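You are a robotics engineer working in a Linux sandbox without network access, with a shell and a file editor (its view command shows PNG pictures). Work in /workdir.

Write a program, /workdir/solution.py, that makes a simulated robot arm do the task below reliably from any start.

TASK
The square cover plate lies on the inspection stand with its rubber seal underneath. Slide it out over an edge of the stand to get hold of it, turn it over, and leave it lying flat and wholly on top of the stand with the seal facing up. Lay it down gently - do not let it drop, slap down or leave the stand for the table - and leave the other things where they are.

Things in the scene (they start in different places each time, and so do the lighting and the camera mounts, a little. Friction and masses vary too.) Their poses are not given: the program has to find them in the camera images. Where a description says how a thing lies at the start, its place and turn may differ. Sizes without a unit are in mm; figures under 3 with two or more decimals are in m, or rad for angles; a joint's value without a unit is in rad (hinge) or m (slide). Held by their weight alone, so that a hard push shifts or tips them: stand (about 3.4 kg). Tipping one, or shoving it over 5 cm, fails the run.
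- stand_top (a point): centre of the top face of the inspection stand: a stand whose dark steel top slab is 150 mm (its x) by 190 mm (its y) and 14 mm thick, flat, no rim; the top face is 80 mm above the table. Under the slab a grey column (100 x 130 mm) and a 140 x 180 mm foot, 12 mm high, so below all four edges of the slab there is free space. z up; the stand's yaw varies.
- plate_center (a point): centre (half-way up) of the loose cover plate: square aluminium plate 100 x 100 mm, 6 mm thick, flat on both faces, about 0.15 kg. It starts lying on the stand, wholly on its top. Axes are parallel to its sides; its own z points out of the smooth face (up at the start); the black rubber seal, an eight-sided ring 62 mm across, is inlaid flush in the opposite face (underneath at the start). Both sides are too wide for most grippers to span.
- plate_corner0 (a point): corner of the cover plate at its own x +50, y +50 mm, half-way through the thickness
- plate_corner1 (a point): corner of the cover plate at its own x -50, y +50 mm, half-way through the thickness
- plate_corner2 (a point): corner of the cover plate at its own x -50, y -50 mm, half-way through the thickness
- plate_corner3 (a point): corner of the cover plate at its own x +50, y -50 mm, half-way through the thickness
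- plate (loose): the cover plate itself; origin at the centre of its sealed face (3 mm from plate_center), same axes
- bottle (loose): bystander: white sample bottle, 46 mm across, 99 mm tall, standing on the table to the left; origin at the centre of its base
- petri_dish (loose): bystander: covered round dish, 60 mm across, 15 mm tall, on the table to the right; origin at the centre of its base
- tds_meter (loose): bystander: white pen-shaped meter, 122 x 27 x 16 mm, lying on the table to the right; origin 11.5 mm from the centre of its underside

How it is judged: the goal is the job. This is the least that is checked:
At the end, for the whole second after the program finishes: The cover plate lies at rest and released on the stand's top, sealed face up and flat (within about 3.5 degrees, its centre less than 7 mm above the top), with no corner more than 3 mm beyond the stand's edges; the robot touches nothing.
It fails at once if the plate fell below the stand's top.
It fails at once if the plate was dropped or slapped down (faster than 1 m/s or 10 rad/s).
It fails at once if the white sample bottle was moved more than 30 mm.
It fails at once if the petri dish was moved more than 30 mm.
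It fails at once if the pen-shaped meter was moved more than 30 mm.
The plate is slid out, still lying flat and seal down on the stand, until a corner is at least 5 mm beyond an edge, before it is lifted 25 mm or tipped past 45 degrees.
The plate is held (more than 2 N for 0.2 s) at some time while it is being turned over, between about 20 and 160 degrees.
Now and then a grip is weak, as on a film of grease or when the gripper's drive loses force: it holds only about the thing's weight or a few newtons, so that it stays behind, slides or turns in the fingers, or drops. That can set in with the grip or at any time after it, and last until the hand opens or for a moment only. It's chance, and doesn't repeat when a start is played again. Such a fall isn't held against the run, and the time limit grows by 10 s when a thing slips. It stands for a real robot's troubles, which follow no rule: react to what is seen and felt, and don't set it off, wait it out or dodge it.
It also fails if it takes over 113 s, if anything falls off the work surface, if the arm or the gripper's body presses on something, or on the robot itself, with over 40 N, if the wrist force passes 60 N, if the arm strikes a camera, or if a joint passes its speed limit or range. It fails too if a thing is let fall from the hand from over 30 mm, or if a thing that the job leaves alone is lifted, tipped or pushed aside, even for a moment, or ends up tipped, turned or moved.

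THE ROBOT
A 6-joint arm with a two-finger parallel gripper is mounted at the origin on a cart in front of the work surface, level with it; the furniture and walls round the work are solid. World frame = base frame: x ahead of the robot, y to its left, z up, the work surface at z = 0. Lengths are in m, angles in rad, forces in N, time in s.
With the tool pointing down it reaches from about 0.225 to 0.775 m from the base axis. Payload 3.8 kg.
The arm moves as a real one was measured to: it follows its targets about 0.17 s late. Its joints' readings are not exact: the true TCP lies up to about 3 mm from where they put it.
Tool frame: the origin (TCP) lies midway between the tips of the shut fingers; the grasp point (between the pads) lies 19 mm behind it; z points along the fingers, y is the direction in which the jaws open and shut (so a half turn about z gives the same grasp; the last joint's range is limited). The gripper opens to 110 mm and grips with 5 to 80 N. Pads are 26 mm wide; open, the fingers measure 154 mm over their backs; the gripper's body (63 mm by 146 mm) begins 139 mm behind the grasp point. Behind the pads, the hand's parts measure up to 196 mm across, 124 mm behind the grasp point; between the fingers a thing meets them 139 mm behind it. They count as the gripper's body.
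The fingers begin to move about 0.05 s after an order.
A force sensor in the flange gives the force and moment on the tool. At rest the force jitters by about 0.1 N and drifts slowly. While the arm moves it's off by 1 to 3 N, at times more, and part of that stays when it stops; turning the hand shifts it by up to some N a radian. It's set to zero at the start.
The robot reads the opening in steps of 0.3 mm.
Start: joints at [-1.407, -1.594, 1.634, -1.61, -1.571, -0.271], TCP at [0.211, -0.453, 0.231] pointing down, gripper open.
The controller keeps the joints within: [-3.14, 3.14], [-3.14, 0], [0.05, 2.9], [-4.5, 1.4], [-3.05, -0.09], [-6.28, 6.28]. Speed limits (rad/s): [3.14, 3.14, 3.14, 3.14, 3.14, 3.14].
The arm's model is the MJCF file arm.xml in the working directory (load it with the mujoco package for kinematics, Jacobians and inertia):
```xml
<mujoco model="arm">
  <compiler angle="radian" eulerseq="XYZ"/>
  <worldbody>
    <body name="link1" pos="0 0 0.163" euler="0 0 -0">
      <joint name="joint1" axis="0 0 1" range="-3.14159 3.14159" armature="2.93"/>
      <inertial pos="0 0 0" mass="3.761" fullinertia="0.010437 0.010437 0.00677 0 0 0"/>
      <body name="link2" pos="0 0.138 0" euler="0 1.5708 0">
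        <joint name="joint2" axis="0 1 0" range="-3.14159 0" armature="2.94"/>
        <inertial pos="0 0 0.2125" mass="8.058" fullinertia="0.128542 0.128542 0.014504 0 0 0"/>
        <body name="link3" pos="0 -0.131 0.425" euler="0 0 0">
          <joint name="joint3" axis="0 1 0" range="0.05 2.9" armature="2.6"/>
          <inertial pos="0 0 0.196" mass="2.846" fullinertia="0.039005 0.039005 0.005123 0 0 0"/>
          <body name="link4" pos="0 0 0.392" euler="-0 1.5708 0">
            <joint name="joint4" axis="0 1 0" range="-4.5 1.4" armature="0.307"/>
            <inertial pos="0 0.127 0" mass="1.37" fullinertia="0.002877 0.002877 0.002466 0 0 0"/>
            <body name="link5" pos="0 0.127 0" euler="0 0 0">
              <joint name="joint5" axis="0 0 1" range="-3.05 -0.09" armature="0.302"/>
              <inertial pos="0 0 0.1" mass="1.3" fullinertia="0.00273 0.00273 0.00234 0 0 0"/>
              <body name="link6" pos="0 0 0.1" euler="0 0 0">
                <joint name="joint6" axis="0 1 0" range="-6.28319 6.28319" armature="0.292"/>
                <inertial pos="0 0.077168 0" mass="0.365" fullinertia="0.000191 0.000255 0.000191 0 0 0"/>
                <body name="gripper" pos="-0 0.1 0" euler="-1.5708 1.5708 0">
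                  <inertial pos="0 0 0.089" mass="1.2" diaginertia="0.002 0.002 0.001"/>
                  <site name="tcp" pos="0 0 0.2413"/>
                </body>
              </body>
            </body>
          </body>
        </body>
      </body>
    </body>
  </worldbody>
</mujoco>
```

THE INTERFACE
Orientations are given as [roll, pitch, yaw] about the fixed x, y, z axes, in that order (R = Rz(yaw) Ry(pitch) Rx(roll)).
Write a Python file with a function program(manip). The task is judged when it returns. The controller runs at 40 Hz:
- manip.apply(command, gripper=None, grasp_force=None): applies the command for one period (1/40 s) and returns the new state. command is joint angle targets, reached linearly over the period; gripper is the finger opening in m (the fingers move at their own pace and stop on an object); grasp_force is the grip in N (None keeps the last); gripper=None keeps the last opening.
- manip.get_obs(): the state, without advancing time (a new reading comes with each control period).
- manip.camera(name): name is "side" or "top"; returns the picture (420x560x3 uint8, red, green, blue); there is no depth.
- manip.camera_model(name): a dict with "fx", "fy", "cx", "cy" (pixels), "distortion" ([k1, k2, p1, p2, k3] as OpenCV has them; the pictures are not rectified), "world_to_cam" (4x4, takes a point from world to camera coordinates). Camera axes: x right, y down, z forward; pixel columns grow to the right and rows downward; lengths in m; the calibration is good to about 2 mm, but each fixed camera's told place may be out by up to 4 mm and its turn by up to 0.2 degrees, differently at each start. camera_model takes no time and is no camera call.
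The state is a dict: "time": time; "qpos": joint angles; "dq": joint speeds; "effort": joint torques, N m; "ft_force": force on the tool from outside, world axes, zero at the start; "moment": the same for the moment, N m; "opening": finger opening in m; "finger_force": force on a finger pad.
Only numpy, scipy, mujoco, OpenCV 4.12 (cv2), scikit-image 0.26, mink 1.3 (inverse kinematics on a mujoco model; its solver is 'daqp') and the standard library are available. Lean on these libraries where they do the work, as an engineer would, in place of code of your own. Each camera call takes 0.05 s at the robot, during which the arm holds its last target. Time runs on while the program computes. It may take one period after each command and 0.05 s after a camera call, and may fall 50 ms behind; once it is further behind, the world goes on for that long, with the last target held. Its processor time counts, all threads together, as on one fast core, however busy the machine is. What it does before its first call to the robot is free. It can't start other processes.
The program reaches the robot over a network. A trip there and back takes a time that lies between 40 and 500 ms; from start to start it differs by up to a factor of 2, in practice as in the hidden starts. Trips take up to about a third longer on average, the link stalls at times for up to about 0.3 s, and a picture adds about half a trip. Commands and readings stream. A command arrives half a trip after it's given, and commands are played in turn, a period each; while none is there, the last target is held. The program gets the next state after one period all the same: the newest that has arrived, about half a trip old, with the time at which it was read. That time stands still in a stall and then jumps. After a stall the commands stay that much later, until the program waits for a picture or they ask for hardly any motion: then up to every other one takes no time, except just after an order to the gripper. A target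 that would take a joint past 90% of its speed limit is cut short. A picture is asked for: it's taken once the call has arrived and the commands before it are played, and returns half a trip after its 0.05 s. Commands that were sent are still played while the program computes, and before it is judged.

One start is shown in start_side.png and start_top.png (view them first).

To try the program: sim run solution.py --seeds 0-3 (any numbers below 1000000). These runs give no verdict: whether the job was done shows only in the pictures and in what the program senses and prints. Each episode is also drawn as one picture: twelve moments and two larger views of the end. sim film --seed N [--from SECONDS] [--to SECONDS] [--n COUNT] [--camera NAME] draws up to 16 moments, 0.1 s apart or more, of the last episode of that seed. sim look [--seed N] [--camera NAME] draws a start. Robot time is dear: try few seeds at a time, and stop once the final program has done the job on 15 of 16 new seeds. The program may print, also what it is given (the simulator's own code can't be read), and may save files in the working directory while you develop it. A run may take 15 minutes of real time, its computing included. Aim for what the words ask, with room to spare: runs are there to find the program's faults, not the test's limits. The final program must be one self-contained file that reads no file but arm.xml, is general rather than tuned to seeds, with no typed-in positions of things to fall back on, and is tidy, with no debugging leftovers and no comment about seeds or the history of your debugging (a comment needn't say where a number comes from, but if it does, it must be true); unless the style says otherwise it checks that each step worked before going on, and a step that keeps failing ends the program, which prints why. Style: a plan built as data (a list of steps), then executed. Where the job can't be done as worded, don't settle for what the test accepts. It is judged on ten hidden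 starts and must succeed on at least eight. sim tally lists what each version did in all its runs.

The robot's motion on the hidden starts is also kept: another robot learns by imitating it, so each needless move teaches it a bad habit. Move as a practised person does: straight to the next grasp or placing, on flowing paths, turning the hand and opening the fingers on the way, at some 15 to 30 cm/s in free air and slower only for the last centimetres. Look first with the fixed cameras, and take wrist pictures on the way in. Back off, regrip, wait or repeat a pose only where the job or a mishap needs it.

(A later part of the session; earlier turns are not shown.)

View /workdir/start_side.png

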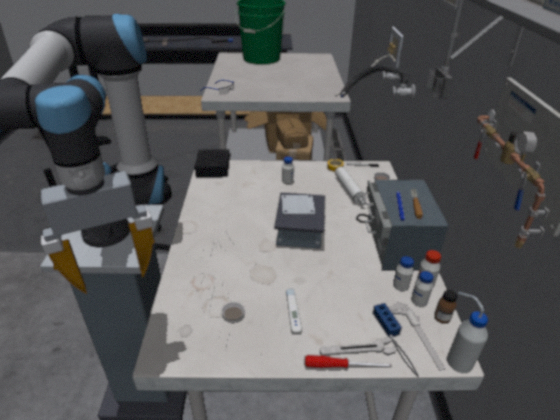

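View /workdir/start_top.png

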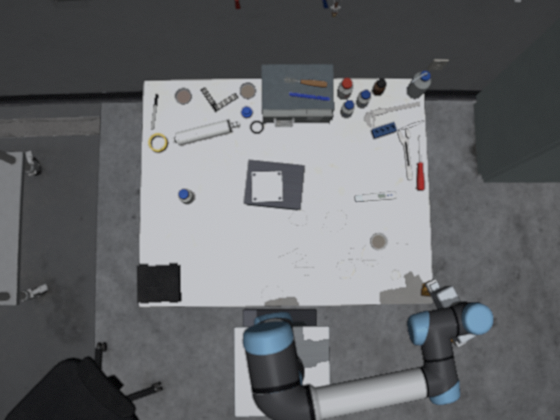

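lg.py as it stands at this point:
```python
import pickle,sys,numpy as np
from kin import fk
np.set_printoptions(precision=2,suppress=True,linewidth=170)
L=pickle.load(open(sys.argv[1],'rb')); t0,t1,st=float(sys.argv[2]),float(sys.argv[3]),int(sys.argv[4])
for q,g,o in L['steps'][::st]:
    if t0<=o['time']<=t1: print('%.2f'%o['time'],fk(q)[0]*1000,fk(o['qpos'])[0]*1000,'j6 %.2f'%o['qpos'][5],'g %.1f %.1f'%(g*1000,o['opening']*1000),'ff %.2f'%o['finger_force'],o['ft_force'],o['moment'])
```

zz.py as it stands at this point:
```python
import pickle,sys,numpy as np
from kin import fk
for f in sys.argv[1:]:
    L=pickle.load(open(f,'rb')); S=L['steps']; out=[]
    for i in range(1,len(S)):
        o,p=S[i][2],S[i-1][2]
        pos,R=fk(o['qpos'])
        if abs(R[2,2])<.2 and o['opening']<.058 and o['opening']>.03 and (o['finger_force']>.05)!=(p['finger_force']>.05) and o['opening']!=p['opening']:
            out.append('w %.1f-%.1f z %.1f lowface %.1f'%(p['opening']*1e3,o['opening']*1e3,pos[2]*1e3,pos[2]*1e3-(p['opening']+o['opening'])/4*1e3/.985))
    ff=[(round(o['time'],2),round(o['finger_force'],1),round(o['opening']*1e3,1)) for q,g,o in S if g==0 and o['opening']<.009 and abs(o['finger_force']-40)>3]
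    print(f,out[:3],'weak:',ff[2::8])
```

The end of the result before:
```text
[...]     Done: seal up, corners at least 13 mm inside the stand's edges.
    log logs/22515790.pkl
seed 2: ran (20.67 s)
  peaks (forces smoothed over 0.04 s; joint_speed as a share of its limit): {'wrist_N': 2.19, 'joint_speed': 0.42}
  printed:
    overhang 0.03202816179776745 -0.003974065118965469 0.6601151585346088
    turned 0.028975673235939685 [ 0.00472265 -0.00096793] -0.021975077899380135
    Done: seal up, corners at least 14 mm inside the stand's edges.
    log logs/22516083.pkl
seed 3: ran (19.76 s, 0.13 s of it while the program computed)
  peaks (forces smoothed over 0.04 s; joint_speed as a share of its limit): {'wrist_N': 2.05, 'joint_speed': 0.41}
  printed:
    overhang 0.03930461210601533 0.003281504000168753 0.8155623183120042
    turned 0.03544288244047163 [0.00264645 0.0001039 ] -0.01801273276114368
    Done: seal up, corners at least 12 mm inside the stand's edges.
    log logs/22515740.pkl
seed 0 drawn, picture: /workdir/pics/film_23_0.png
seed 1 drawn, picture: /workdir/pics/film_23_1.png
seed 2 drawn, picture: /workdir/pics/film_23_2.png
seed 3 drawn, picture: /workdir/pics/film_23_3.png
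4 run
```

View /workdir/pics/film_23_1.png

```bash
cd /workdir; python lg.py logs/22515790.pkl 13 20 4;  python zz.py logs/2251[56]*; sim film --seed 1 --from 9 --to 19 --n 16 --camera top
```

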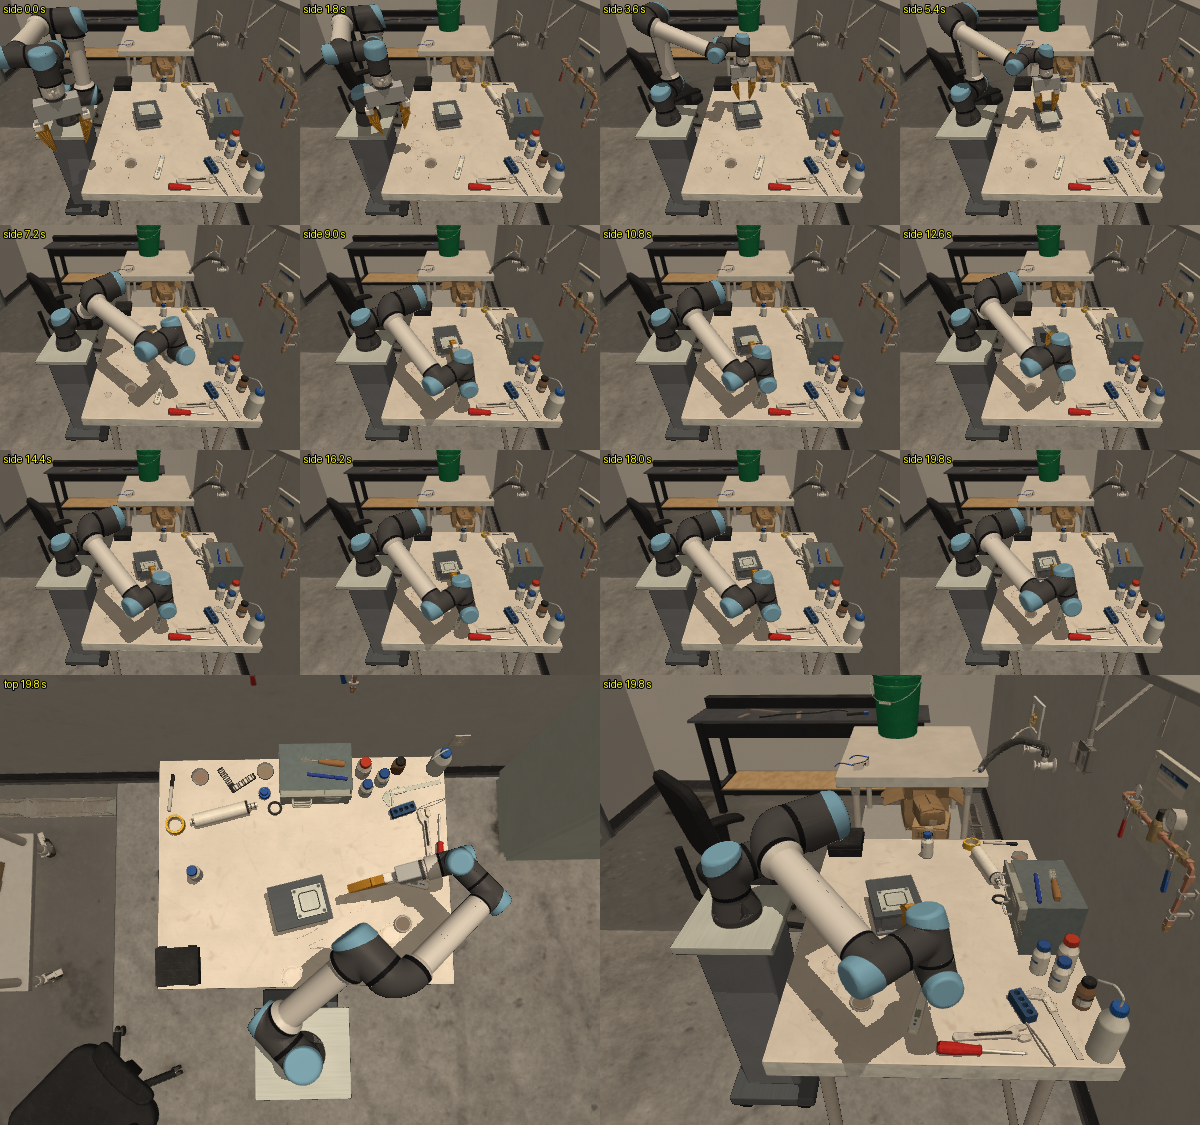

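```text
13.02 [ 519.72 -102.47   99.55] [517.19 -90.64 123.73] j6 -1.10 g 0.0 3.9 ff 39.98 [ 2.49  1.12 -5.46] [-3.18 -0.72 -0.03]
13.12 [ 519.73 -102.5    98.41] [518.1  -94.77 116.89] j6 -1.23 g 0.0 3.9 ff 39.98 [ 3.19  3.12 -4.62] [-3.19 -0.74 -0.03]
13.22 [ 519.73 -102.5    98.33] [518.89 -98.48 110.14] j6 -1.34 g 0.0 3.9 ff 39.98 [ 4.54  1.58 -3.6 ] [-3.21 -0.74 -0.06]
13.31 [ 519.73 -102.5    98.33] [ 519.37 -100.78  104.8 ] j6 -1.41 g 0.0 3.9 ff 39.98 [ 3.95  2.78 -4.66] [-3.25 -0.75 -0.04]
13.81 [ 519.73 -102.5    98.33] [ 519.75 -102.55   98.18] j6 -1.47 g 1.4 3.9 ff 39.99 [ 3.36  2.47 -4.12] [-3.17 -0.72 -0.05]
13.91 [ 519.73 -102.5    98.33] [ 519.75 -102.54   98.17] j6 -1.47 g 6.8 3.9 ff 39.99 [ 3.45  2.41 -3.96] [-3.17 -0.73 -0.05]
14.00 [ 519.73 -102.5    98.33] [ 519.75 -102.55   98.16] j6 -1.47 g 12.8 3.9 ff 39.99 [ 3.46  2.62 -3.94] [-3.17 -0.73 -0.05]
14.12 [ 519.73 -102.5    98.33] [ 519.75 -102.55   98.16] j6 -1.47 g 18.8 3.9 ff 39.99 [ 3.35  2.43 -4.1 ] [-3.17 -0.72 -0.05]
14.19 [ 519.73 -102.5    98.33] [ 519.74 -102.54   98.17] j6 -1.47 g 24.8 5.5 ff 7.06 [ 3.18  2.67 -3.45] [-3.07 -0.68 -0.03]
14.31 [ 519.73 -102.5    98.33] [ 519.74 -102.51   98.23] j6 -1.47 g 30.8 11.3 ff 0.43 [ 3.36  2.88 -2.82] [-2.78 -0.63 -0.04]
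14.40 [ 519.73 -102.5    98.33] [ 519.73 -102.52   98.23] j6 -1.47 g 36.8 16.1 ff 0.38 [ 3.18  2.86 -2.9 ] [-2.75 -0.63 -0.04]
14.52 [ 519.73 -102.5    98.33] [ 519.72 -102.49   98.26] j6 -1.47 g 42.8 22.5 ff 0.43 [ 3.02  3.07 -3.26] [-2.8  -0.64 -0.05]
14.62 [ 519.73 -102.5    98.33] [ 519.72 -102.49   98.25] j6 -1.47 g 48.8 28.7 ff 0.44 [ 3.04  3.11 -3.47] [-2.82 -0.64 -0.05]
14.72 [ 519.73 -102.5    98.33] [ 519.73 -102.48   98.26] j6 -1.47 g 54.8 34.5 ff 0.45 [ 3.03  2.97 -3.29] [-2.81 -0.65 -0.04]
14.81 [ 519.73 -102.5    98.33] [ 519.73 -102.48   98.25] j6 -1.47 g 59.4 40.2 ff 0.47 [ 3.12  2.99 -3.52] [-2.81 -0.64 -0.03]
14.90 [ 519.73 -102.5    98.33] [ 519.72 -102.48   98.26] j6 -1.47 g 60.0 45.7 ff 0.03 [ 3.14  2.91 -2.47] [-2.56 -0.6  -0.05]
14.98 [ 520.09 -103.92   98.01] [ 519.73 -102.51   98.32] j6 -1.47 g 60.0 50.6 ff 0.00 [ 3.23  2.91 -2.21] [-2.53 -0.58 -0.05]
15.11 [ 521.62 -109.91   96.65] [ 519.72 -102.5    98.33] j6 -1.47 g 60.0 57.6 ff 0.00 [ 3.22  2.55 -2.48] [-2.53 -0.58 -0.05]
15.21 [ 523.96 -119.06   94.59] [ 519.73 -102.51   98.33] j6 -1.47 g 60.0 59.6 ff 0.00 [ 3.03  2.51 -2.3 ] [-2.53 -0.58 -0.05]
15.32 [ 526.37 -128.44   92.37] [ 519.78 -102.8    98.28] j6 -1.47 g 59.8 59.9 ff 0.00 [ 3.17  3.25 -2.65] [-2.51 -0.59 -0.05]
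15.39 [ 528.29 -135.96   88.32] [ 520.17 -104.2    98.  ] j6 -1.47 g 55.8 59.9 ff 0.00 [ 3.11  2.92 -1.95] [-2.49 -0.58 -0.04]
15.51 [ 529.15 -139.43   80.44] [ 521.77 -110.28   96.69] j6 -1.47 g 43.5 59.9 ff 0.00 [ 3.24  3.28 -2.32] [-2.5  -0.59 -0.05]
15.61 [ 529.2  -139.67   72.85] [ 523.86 -118.34   94.82] j6 -1.47 g 30.8 59.9 ff 0.00 [ 2.66  2.41 -2.86] [-2.51 -0.59 -0.05]
15.72 [ 528.51 -136.59   70.1 ] [ 526.26 -127.68   92.05] j6 -1.47 g 26.3 57.3 ff 0.00 [ 2.96  2.51 -2.76] [-2.51 -0.59 -0.06]
15.82 [ 527.42 -131.77   69.94] [ 527.83 -134.11   87.94] j6 -1.46 g 26.0 50.6 ff 0.00 [ 2.91  2.17 -3.25] [-2.52 -0.59 -0.05]
15.92 [ 526.18 -126.28   69.94] [ 528.66 -137.72   81.68] j6 -1.45 g 26.0 38.0 ff 0.00 [ 3.41  2.35 -2.35] [-2.53 -0.59 -0.06]
15.99 [ 524.73 -119.83   69.94] [ 528.92 -138.64   76.83] j6 -1.44 g 26.0 30.6 ff 0.00 [ 2.85  1.31 -1.94] [-2.54 -0.58 -0.04]
16.07 [ 523.19 -113.02   69.94] [ 528.75 -137.78   73.09] j6 -1.43 g 26.0 27.0 ff 0.00 [ 2.71  1.14 -2.28] [-2.53 -0.58 -0.04]
16.21 [ 521.65 -106.19   69.94] [ 527.74 -133.15   70.69] j6 -1.42 g 26.0 26.1 ff 0.00 [ 2.64  1.8  -2.1 ] [-2.5  -0.57 -0.04]
16.31 [520.11 -99.36  69.94] [ 526.62 -128.14   70.18] j6 -1.42 g 26.0 26.1 ff 0.00 [ 3.32  2.55 -2.13] [-2.49 -0.59 -0.04]
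16.41 [518.64 -92.84  69.94] [ 525.31 -122.23   70.01] j6 -1.42 g 26.0 26.1 ff 0.75 [ 3.68  0.15 -1.35] [-2.35 -0.55 -0.09]
16.51 [517.38 -87.27  69.94] [ 523.84 -115.7    70.  ] j6 -1.42 g 26.0 26.1 ff 0.72 [ 2.81 -0.02 -1.76] [-2.3  -0.54 -0.06]
16.62 [516.44 -83.09  69.94] [ 522.2  -108.39   70.  ] j6 -1.42 g 26.0 26.1 ff 0.73 [ 3.86  0.91 -0.91] [-2.29 -0.53 -0.06]
16.68 [516.05 -81.33  69.94] [ 521.18 -103.87   70.  ] j6 -1.42 g 26.0 26.1 ff 0.74 [ 3.39  0.37 -0.42] [-2.29 -0.53 -0.05]
16.80 [516.01 -81.19  69.94] [519.45 -96.17  70.02] j6 -1.41 g 26.0 26.1 ff 0.72 [ 3.29  0.52 -1.21] [-2.3  -0.53 -0.03]
16.90 [516.37 -82.77  69.94] [518.11 -90.28  70.01] j6 -1.41 g 26.0 26.1 ff 0.70 [ 3.91  0.63 -1.57] [-2.32 -0.54 -0.04]
17.00 [518.12 -90.55  69.94] [517.03 -85.6   70.02] j6 -1.41 g 26.0 26.1 ff 0.67 [ 3.14  0.96 -0.91] [-2.32 -0.55 -0.05]
17.11 [ 521.48 -105.43   69.94] [516.37 -82.69  70.03] j6 -1.41 g 26.0 26.1 ff 0.66 [ 3.25  0.97 -1.19] [-2.34 -0.55 -0.04]
17.20 [ 525.42 -122.88   69.95] [516.19 -81.93  70.03] j6 -1.41 g 26.0 26.1 ff 0.67 [ 3.42  1.37 -1.24] [-2.32 -0.54 -0.06]
17.31 [ 529.16 -139.5    70.92] [516.64 -84.03  70.05] j6 -1.41 g 26.0 26.1 ff 0.00 [ 3.26  3.2  -2.71] [-2.44 -0.57 -0.04]
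17.41 [ 531.7  -150.79   77.33] [518.42 -91.63  70.04] j6 -1.41 g 26.0 26.1 ff 0.00 [ 2.27  3.03 -2.58] [-2.45 -0.57 -0.04]
17.49 [ 532.57 -154.65   91.37] [ 520.96 -102.39   70.1 ] j6 -1.42 g 26.0 26.1 ff 0.00 [ 3.36  2.81 -2.22] [-2.46 -0.57 -0.05]
17.62 [ 532.64 -154.93  109.07] [ 525.56 -122.3    70.23] j6 -1.42 g 26.0 26.1 ff 0.00 [ 2.36  3.12 -2.83] [-2.53 -0.59 -0.06]
17.71 [ 532.64 -154.94  125.76] [ 528.69 -136.31   71.87] j6 -1.42 g 26.0 26.1 ff 0.00 [ 3.75  3.36 -3.6 ] [-2.64 -0.61 -0.06]
17.80 [ 532.65 -154.94  136.5 ] [ 530.87 -146.52   77.64] j6 -1.43 g 26.0 26.1 ff 0.00 [ 2.92  1.85 -3.  ] [-2.69 -0.61 -0.06]
17.91 [ 532.65 -154.94  139.81] [ 532.12 -152.44   90.92] j6 -1.43 g 26.0 26.1 ff 0.00 [ 3.26  2.16 -3.35] [-2.6  -0.61 -0.04]
logs/22515740.pkl ['w 46.7-44.8 z 97.5 lowface 74.3', 'w 45.1-45.7 z 97.4 lowface 74.3'] weak: [(10.22, 17.9, 4.8)]
logs/22515745.pkl ['w 46.4-45.1 z 97.9 lowface 74.7', 'w 45.1-46.7 z 97.8 lowface 74.5'] weak: [(10.97, 16.5, 4.8)]
logs/22515790.pkl ['w 47.7-43.8 z 98.3 lowface 75.1', 'w 45.1-45.7 z 98.3 lowface 75.2'] weak: [(10.18, 10.2, 5.2)]
logs/22516083.pkl ['w 46.7-45.1 z 98.7 lowface 75.4', 'w 45.1-46.7 z 98.7 lowface 75.4'] weak: [(10.8, 11.1, 5.2)]
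picture: /workdir/pics/part_0_1.png
```

View /workdir/pics/part_0_1.png

```bash
cd /workdir; mkdir -p old; mv logs/* old/; sim run dev.py --seeds 20-27 | grep -v drawn; python zz.py logs/*
```

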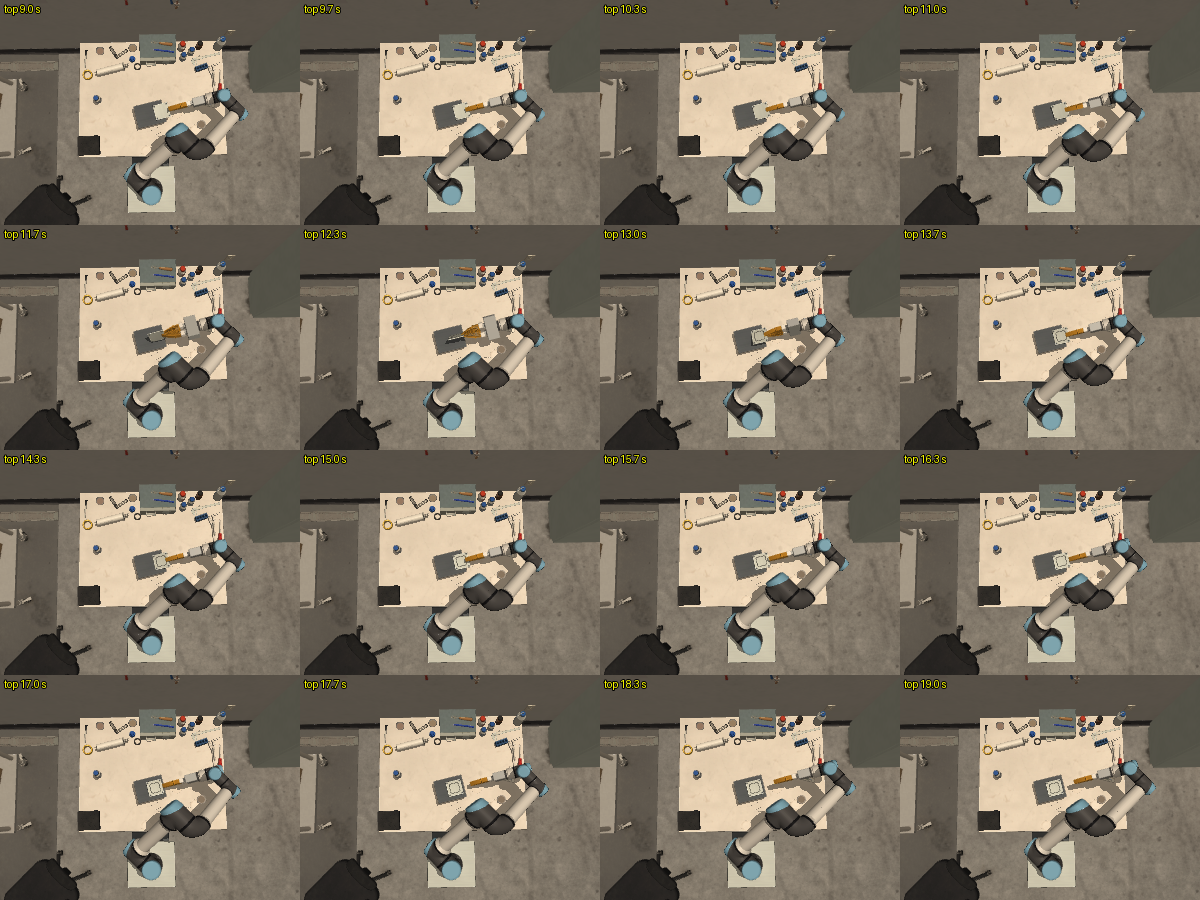

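```text
seed 20: ran (19.35 s, 0.16 s of it while the program computed)
  peaks (forces smoothed over 0.04 s; joint_speed as a share of its limit): {'wrist_N': 2.9, 'joint_speed': 0.41}
  printed:
    overhang 0.04293467566757363 0.006930783653950665 1.0670619062148035
    turned 0.0400607613322481 [-1.81712215e-03 -2.28951420e-05] -0.004604333782240344
    Done: seal up, corners at least 13 mm inside the stand's edges.
    log logs/22521535.pkl
seed 21: ran (20.19 s, 0.08 s of it while the program computed)
  peaks (forces smoothed over 0.04 s; joint_speed as a share of its limit): {'wrist_N': 2.08, 'joint_speed': 0.42}
  printed:
    overhang 0.03672169004048765 0.0007150671789870165 0.8001594326924533
    turned 0.033525251249185914 [ 0.00140727 -0.00029434] -0.01114374333774415
    Done: seal up, corners at least 14 mm inside the stand's edges.
    log logs/22521582.pkl
seed 22: ran (19.97 s, 0.08 s of it while the program computed)
  peaks (forces smoothed over 0.04 s; joint_speed as a share of its limit): {'wrist_N': 2.59, 'joint_speed': 0.41}
  printed:
    overhang 0.03564576059404593 -0.0003941196251279741 0.9681708191055804
    turned 0.03155049364013937 [-1.42400213e-03  6.41734384e-05] -0.006924289057172794
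    Done: seal up, corners at least 14 mm inside the stand's edges.
    log logs/22521713.pkl
seed 23: ran (24.06 s, 0.15 s of it while the program computed)
  peaks (forces smoothed over 0.04 s; joint_speed as a share of its limit): {'wrist_N': 17.33, 'joint_speed': 0.42}
  printed:
    overhang 0.037145063088491644 0.0011413169561189436 0.617359351599589
    Failed to turn the plate over: the hand ran into something.
    Done: seal up, corners at least 16 mm inside the stand's edges.
    log logs/22523082.pkl
seed 24: ran (20.26 s, 0.11 s of it while the program computed)
  peaks (forces smoothed over 0.04 s; joint_speed as a share of its limit): {'wrist_N': 2.18, 'joint_speed': 0.42}
  printed:
    overhang 0.037533266732062406 0.0015323556283662653 0.84492297610268
    turned 0.034070735297428115 [-4.58502211e-03 -8.14189004e-06] -0.0001834580250115181
    Done: seal up, corners at least 13 mm inside the stand's edges.
    log logs/22523697.pkl
seed 25: ran (18.96 s, 0.05 s of it while the program computed)
  peaks (forces smoothed over 0.04 s; joint_speed as a share of its limit): {'wrist_N': 1.89, 'joint_speed': 0.41}
  printed:
    overhang 0.03252065941698423 -0.0034710163269783315 0.512999523198232
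    turned 0.02828490285594637 [-0.00376077  0.00023715] -0.012805804184589542
    Done: seal up, corners at least 13 mm inside the stand's edges.
    log logs/22523796.pkl
seed 26: ran (19.94 s, 0.08 s of it while the program computed)
  peaks (forces smoothed over 0.04 s; joint_speed as a share of its limit): {'wrist_N': 1.87, 'joint_speed': 0.41}
  printed:
    overhang 0.03506332365440997 -0.000941280465242795 0.9866135590709746
    turned 0.031411448372140105 [-0.00531221 -0.00056251] -0.02692077688854777
    Done: seal up, corners at least 14 mm inside the stand's edges.
    log logs/22523959.pkl
seed 27: ran (20.92 s, 0.07 s of it while the program computed)
  peaks (forces smoothed over 0.04 s; joint_speed as a share of its limit): {'wrist_N': 2.04, 'joint_speed': 0.42}
  printed:
    overhang 0.03735718376248532 0.0013582256602724001 0.5943850614130497
    turned 0.03307006323109002 [0.00338977 0.0002001 ] -0.019239787345685766
    Done: seal up, corners at least 13 mm inside the stand's edges.
    log logs/22525006.pkl
8 run
logs/22521535.pkl ['w 46.7-45.4 z 96.8 lowface 73.5', 'w 45.1-46.7 z 96.8 lowface 73.5'] weak: [(9.77, 30.7, 4.2)]
logs/22521582.pkl ['w 48.0-46.0 z 97.9 lowface 74.0', 'w 45.1-46.7 z 97.9 lowface 74.6'] weak: []
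logs/22521713.pkl ['w 47.0-45.1 z 98.1 lowface 74.7', 'w 45.1-46.0 z 98.0 lowface 74.9'] weak: [(10.48, 4.6, 5.8)]
logs/22523082.pkl ['w 47.7-46.0 z 97.8 lowface 74.0', 'w 44.1-45.7 z 97.8 lowface 75.0'] weak: [(10.97, 8.8, 5.2), (11.55, 19.4, 4.5), (11.78, 19.4, 4.5), (11.97, 19.4, 4.5), (12.18, 19.4, 4.5), (13.08, 46.6, 5.8), (13.3, 32.8, 3.5)]
logs/22523697.pkl ['w 46.0-42.5 z 97.7 lowface 75.2', 'w 44.8-46.0 z 97.7 lowface 74.6'] weak: [(10.55, 9.0, 5.2)]
logs/22523796.pkl ['w 47.0-45.4 z 98.6 lowface 75.2', 'w 45.1-46.7 z 98.6 lowface 75.3'] weak: [(9.62, 24.4, 4.2)]
logs/22523959.pkl ['w 48.0-46.4 z 98.2 lowface 74.3', 'w 45.1-46.7 z 98.1 lowface 74.8'] weak: [(10.34, 15.7, 4.8)]
logs/22525006.pkl ['w 46.4-44.1 z 97.8 lowface 74.8', 'w 44.1-45.7 z 97.7 lowface 74.9'] weak: [(11.19, 2.8, 5.8)]
```

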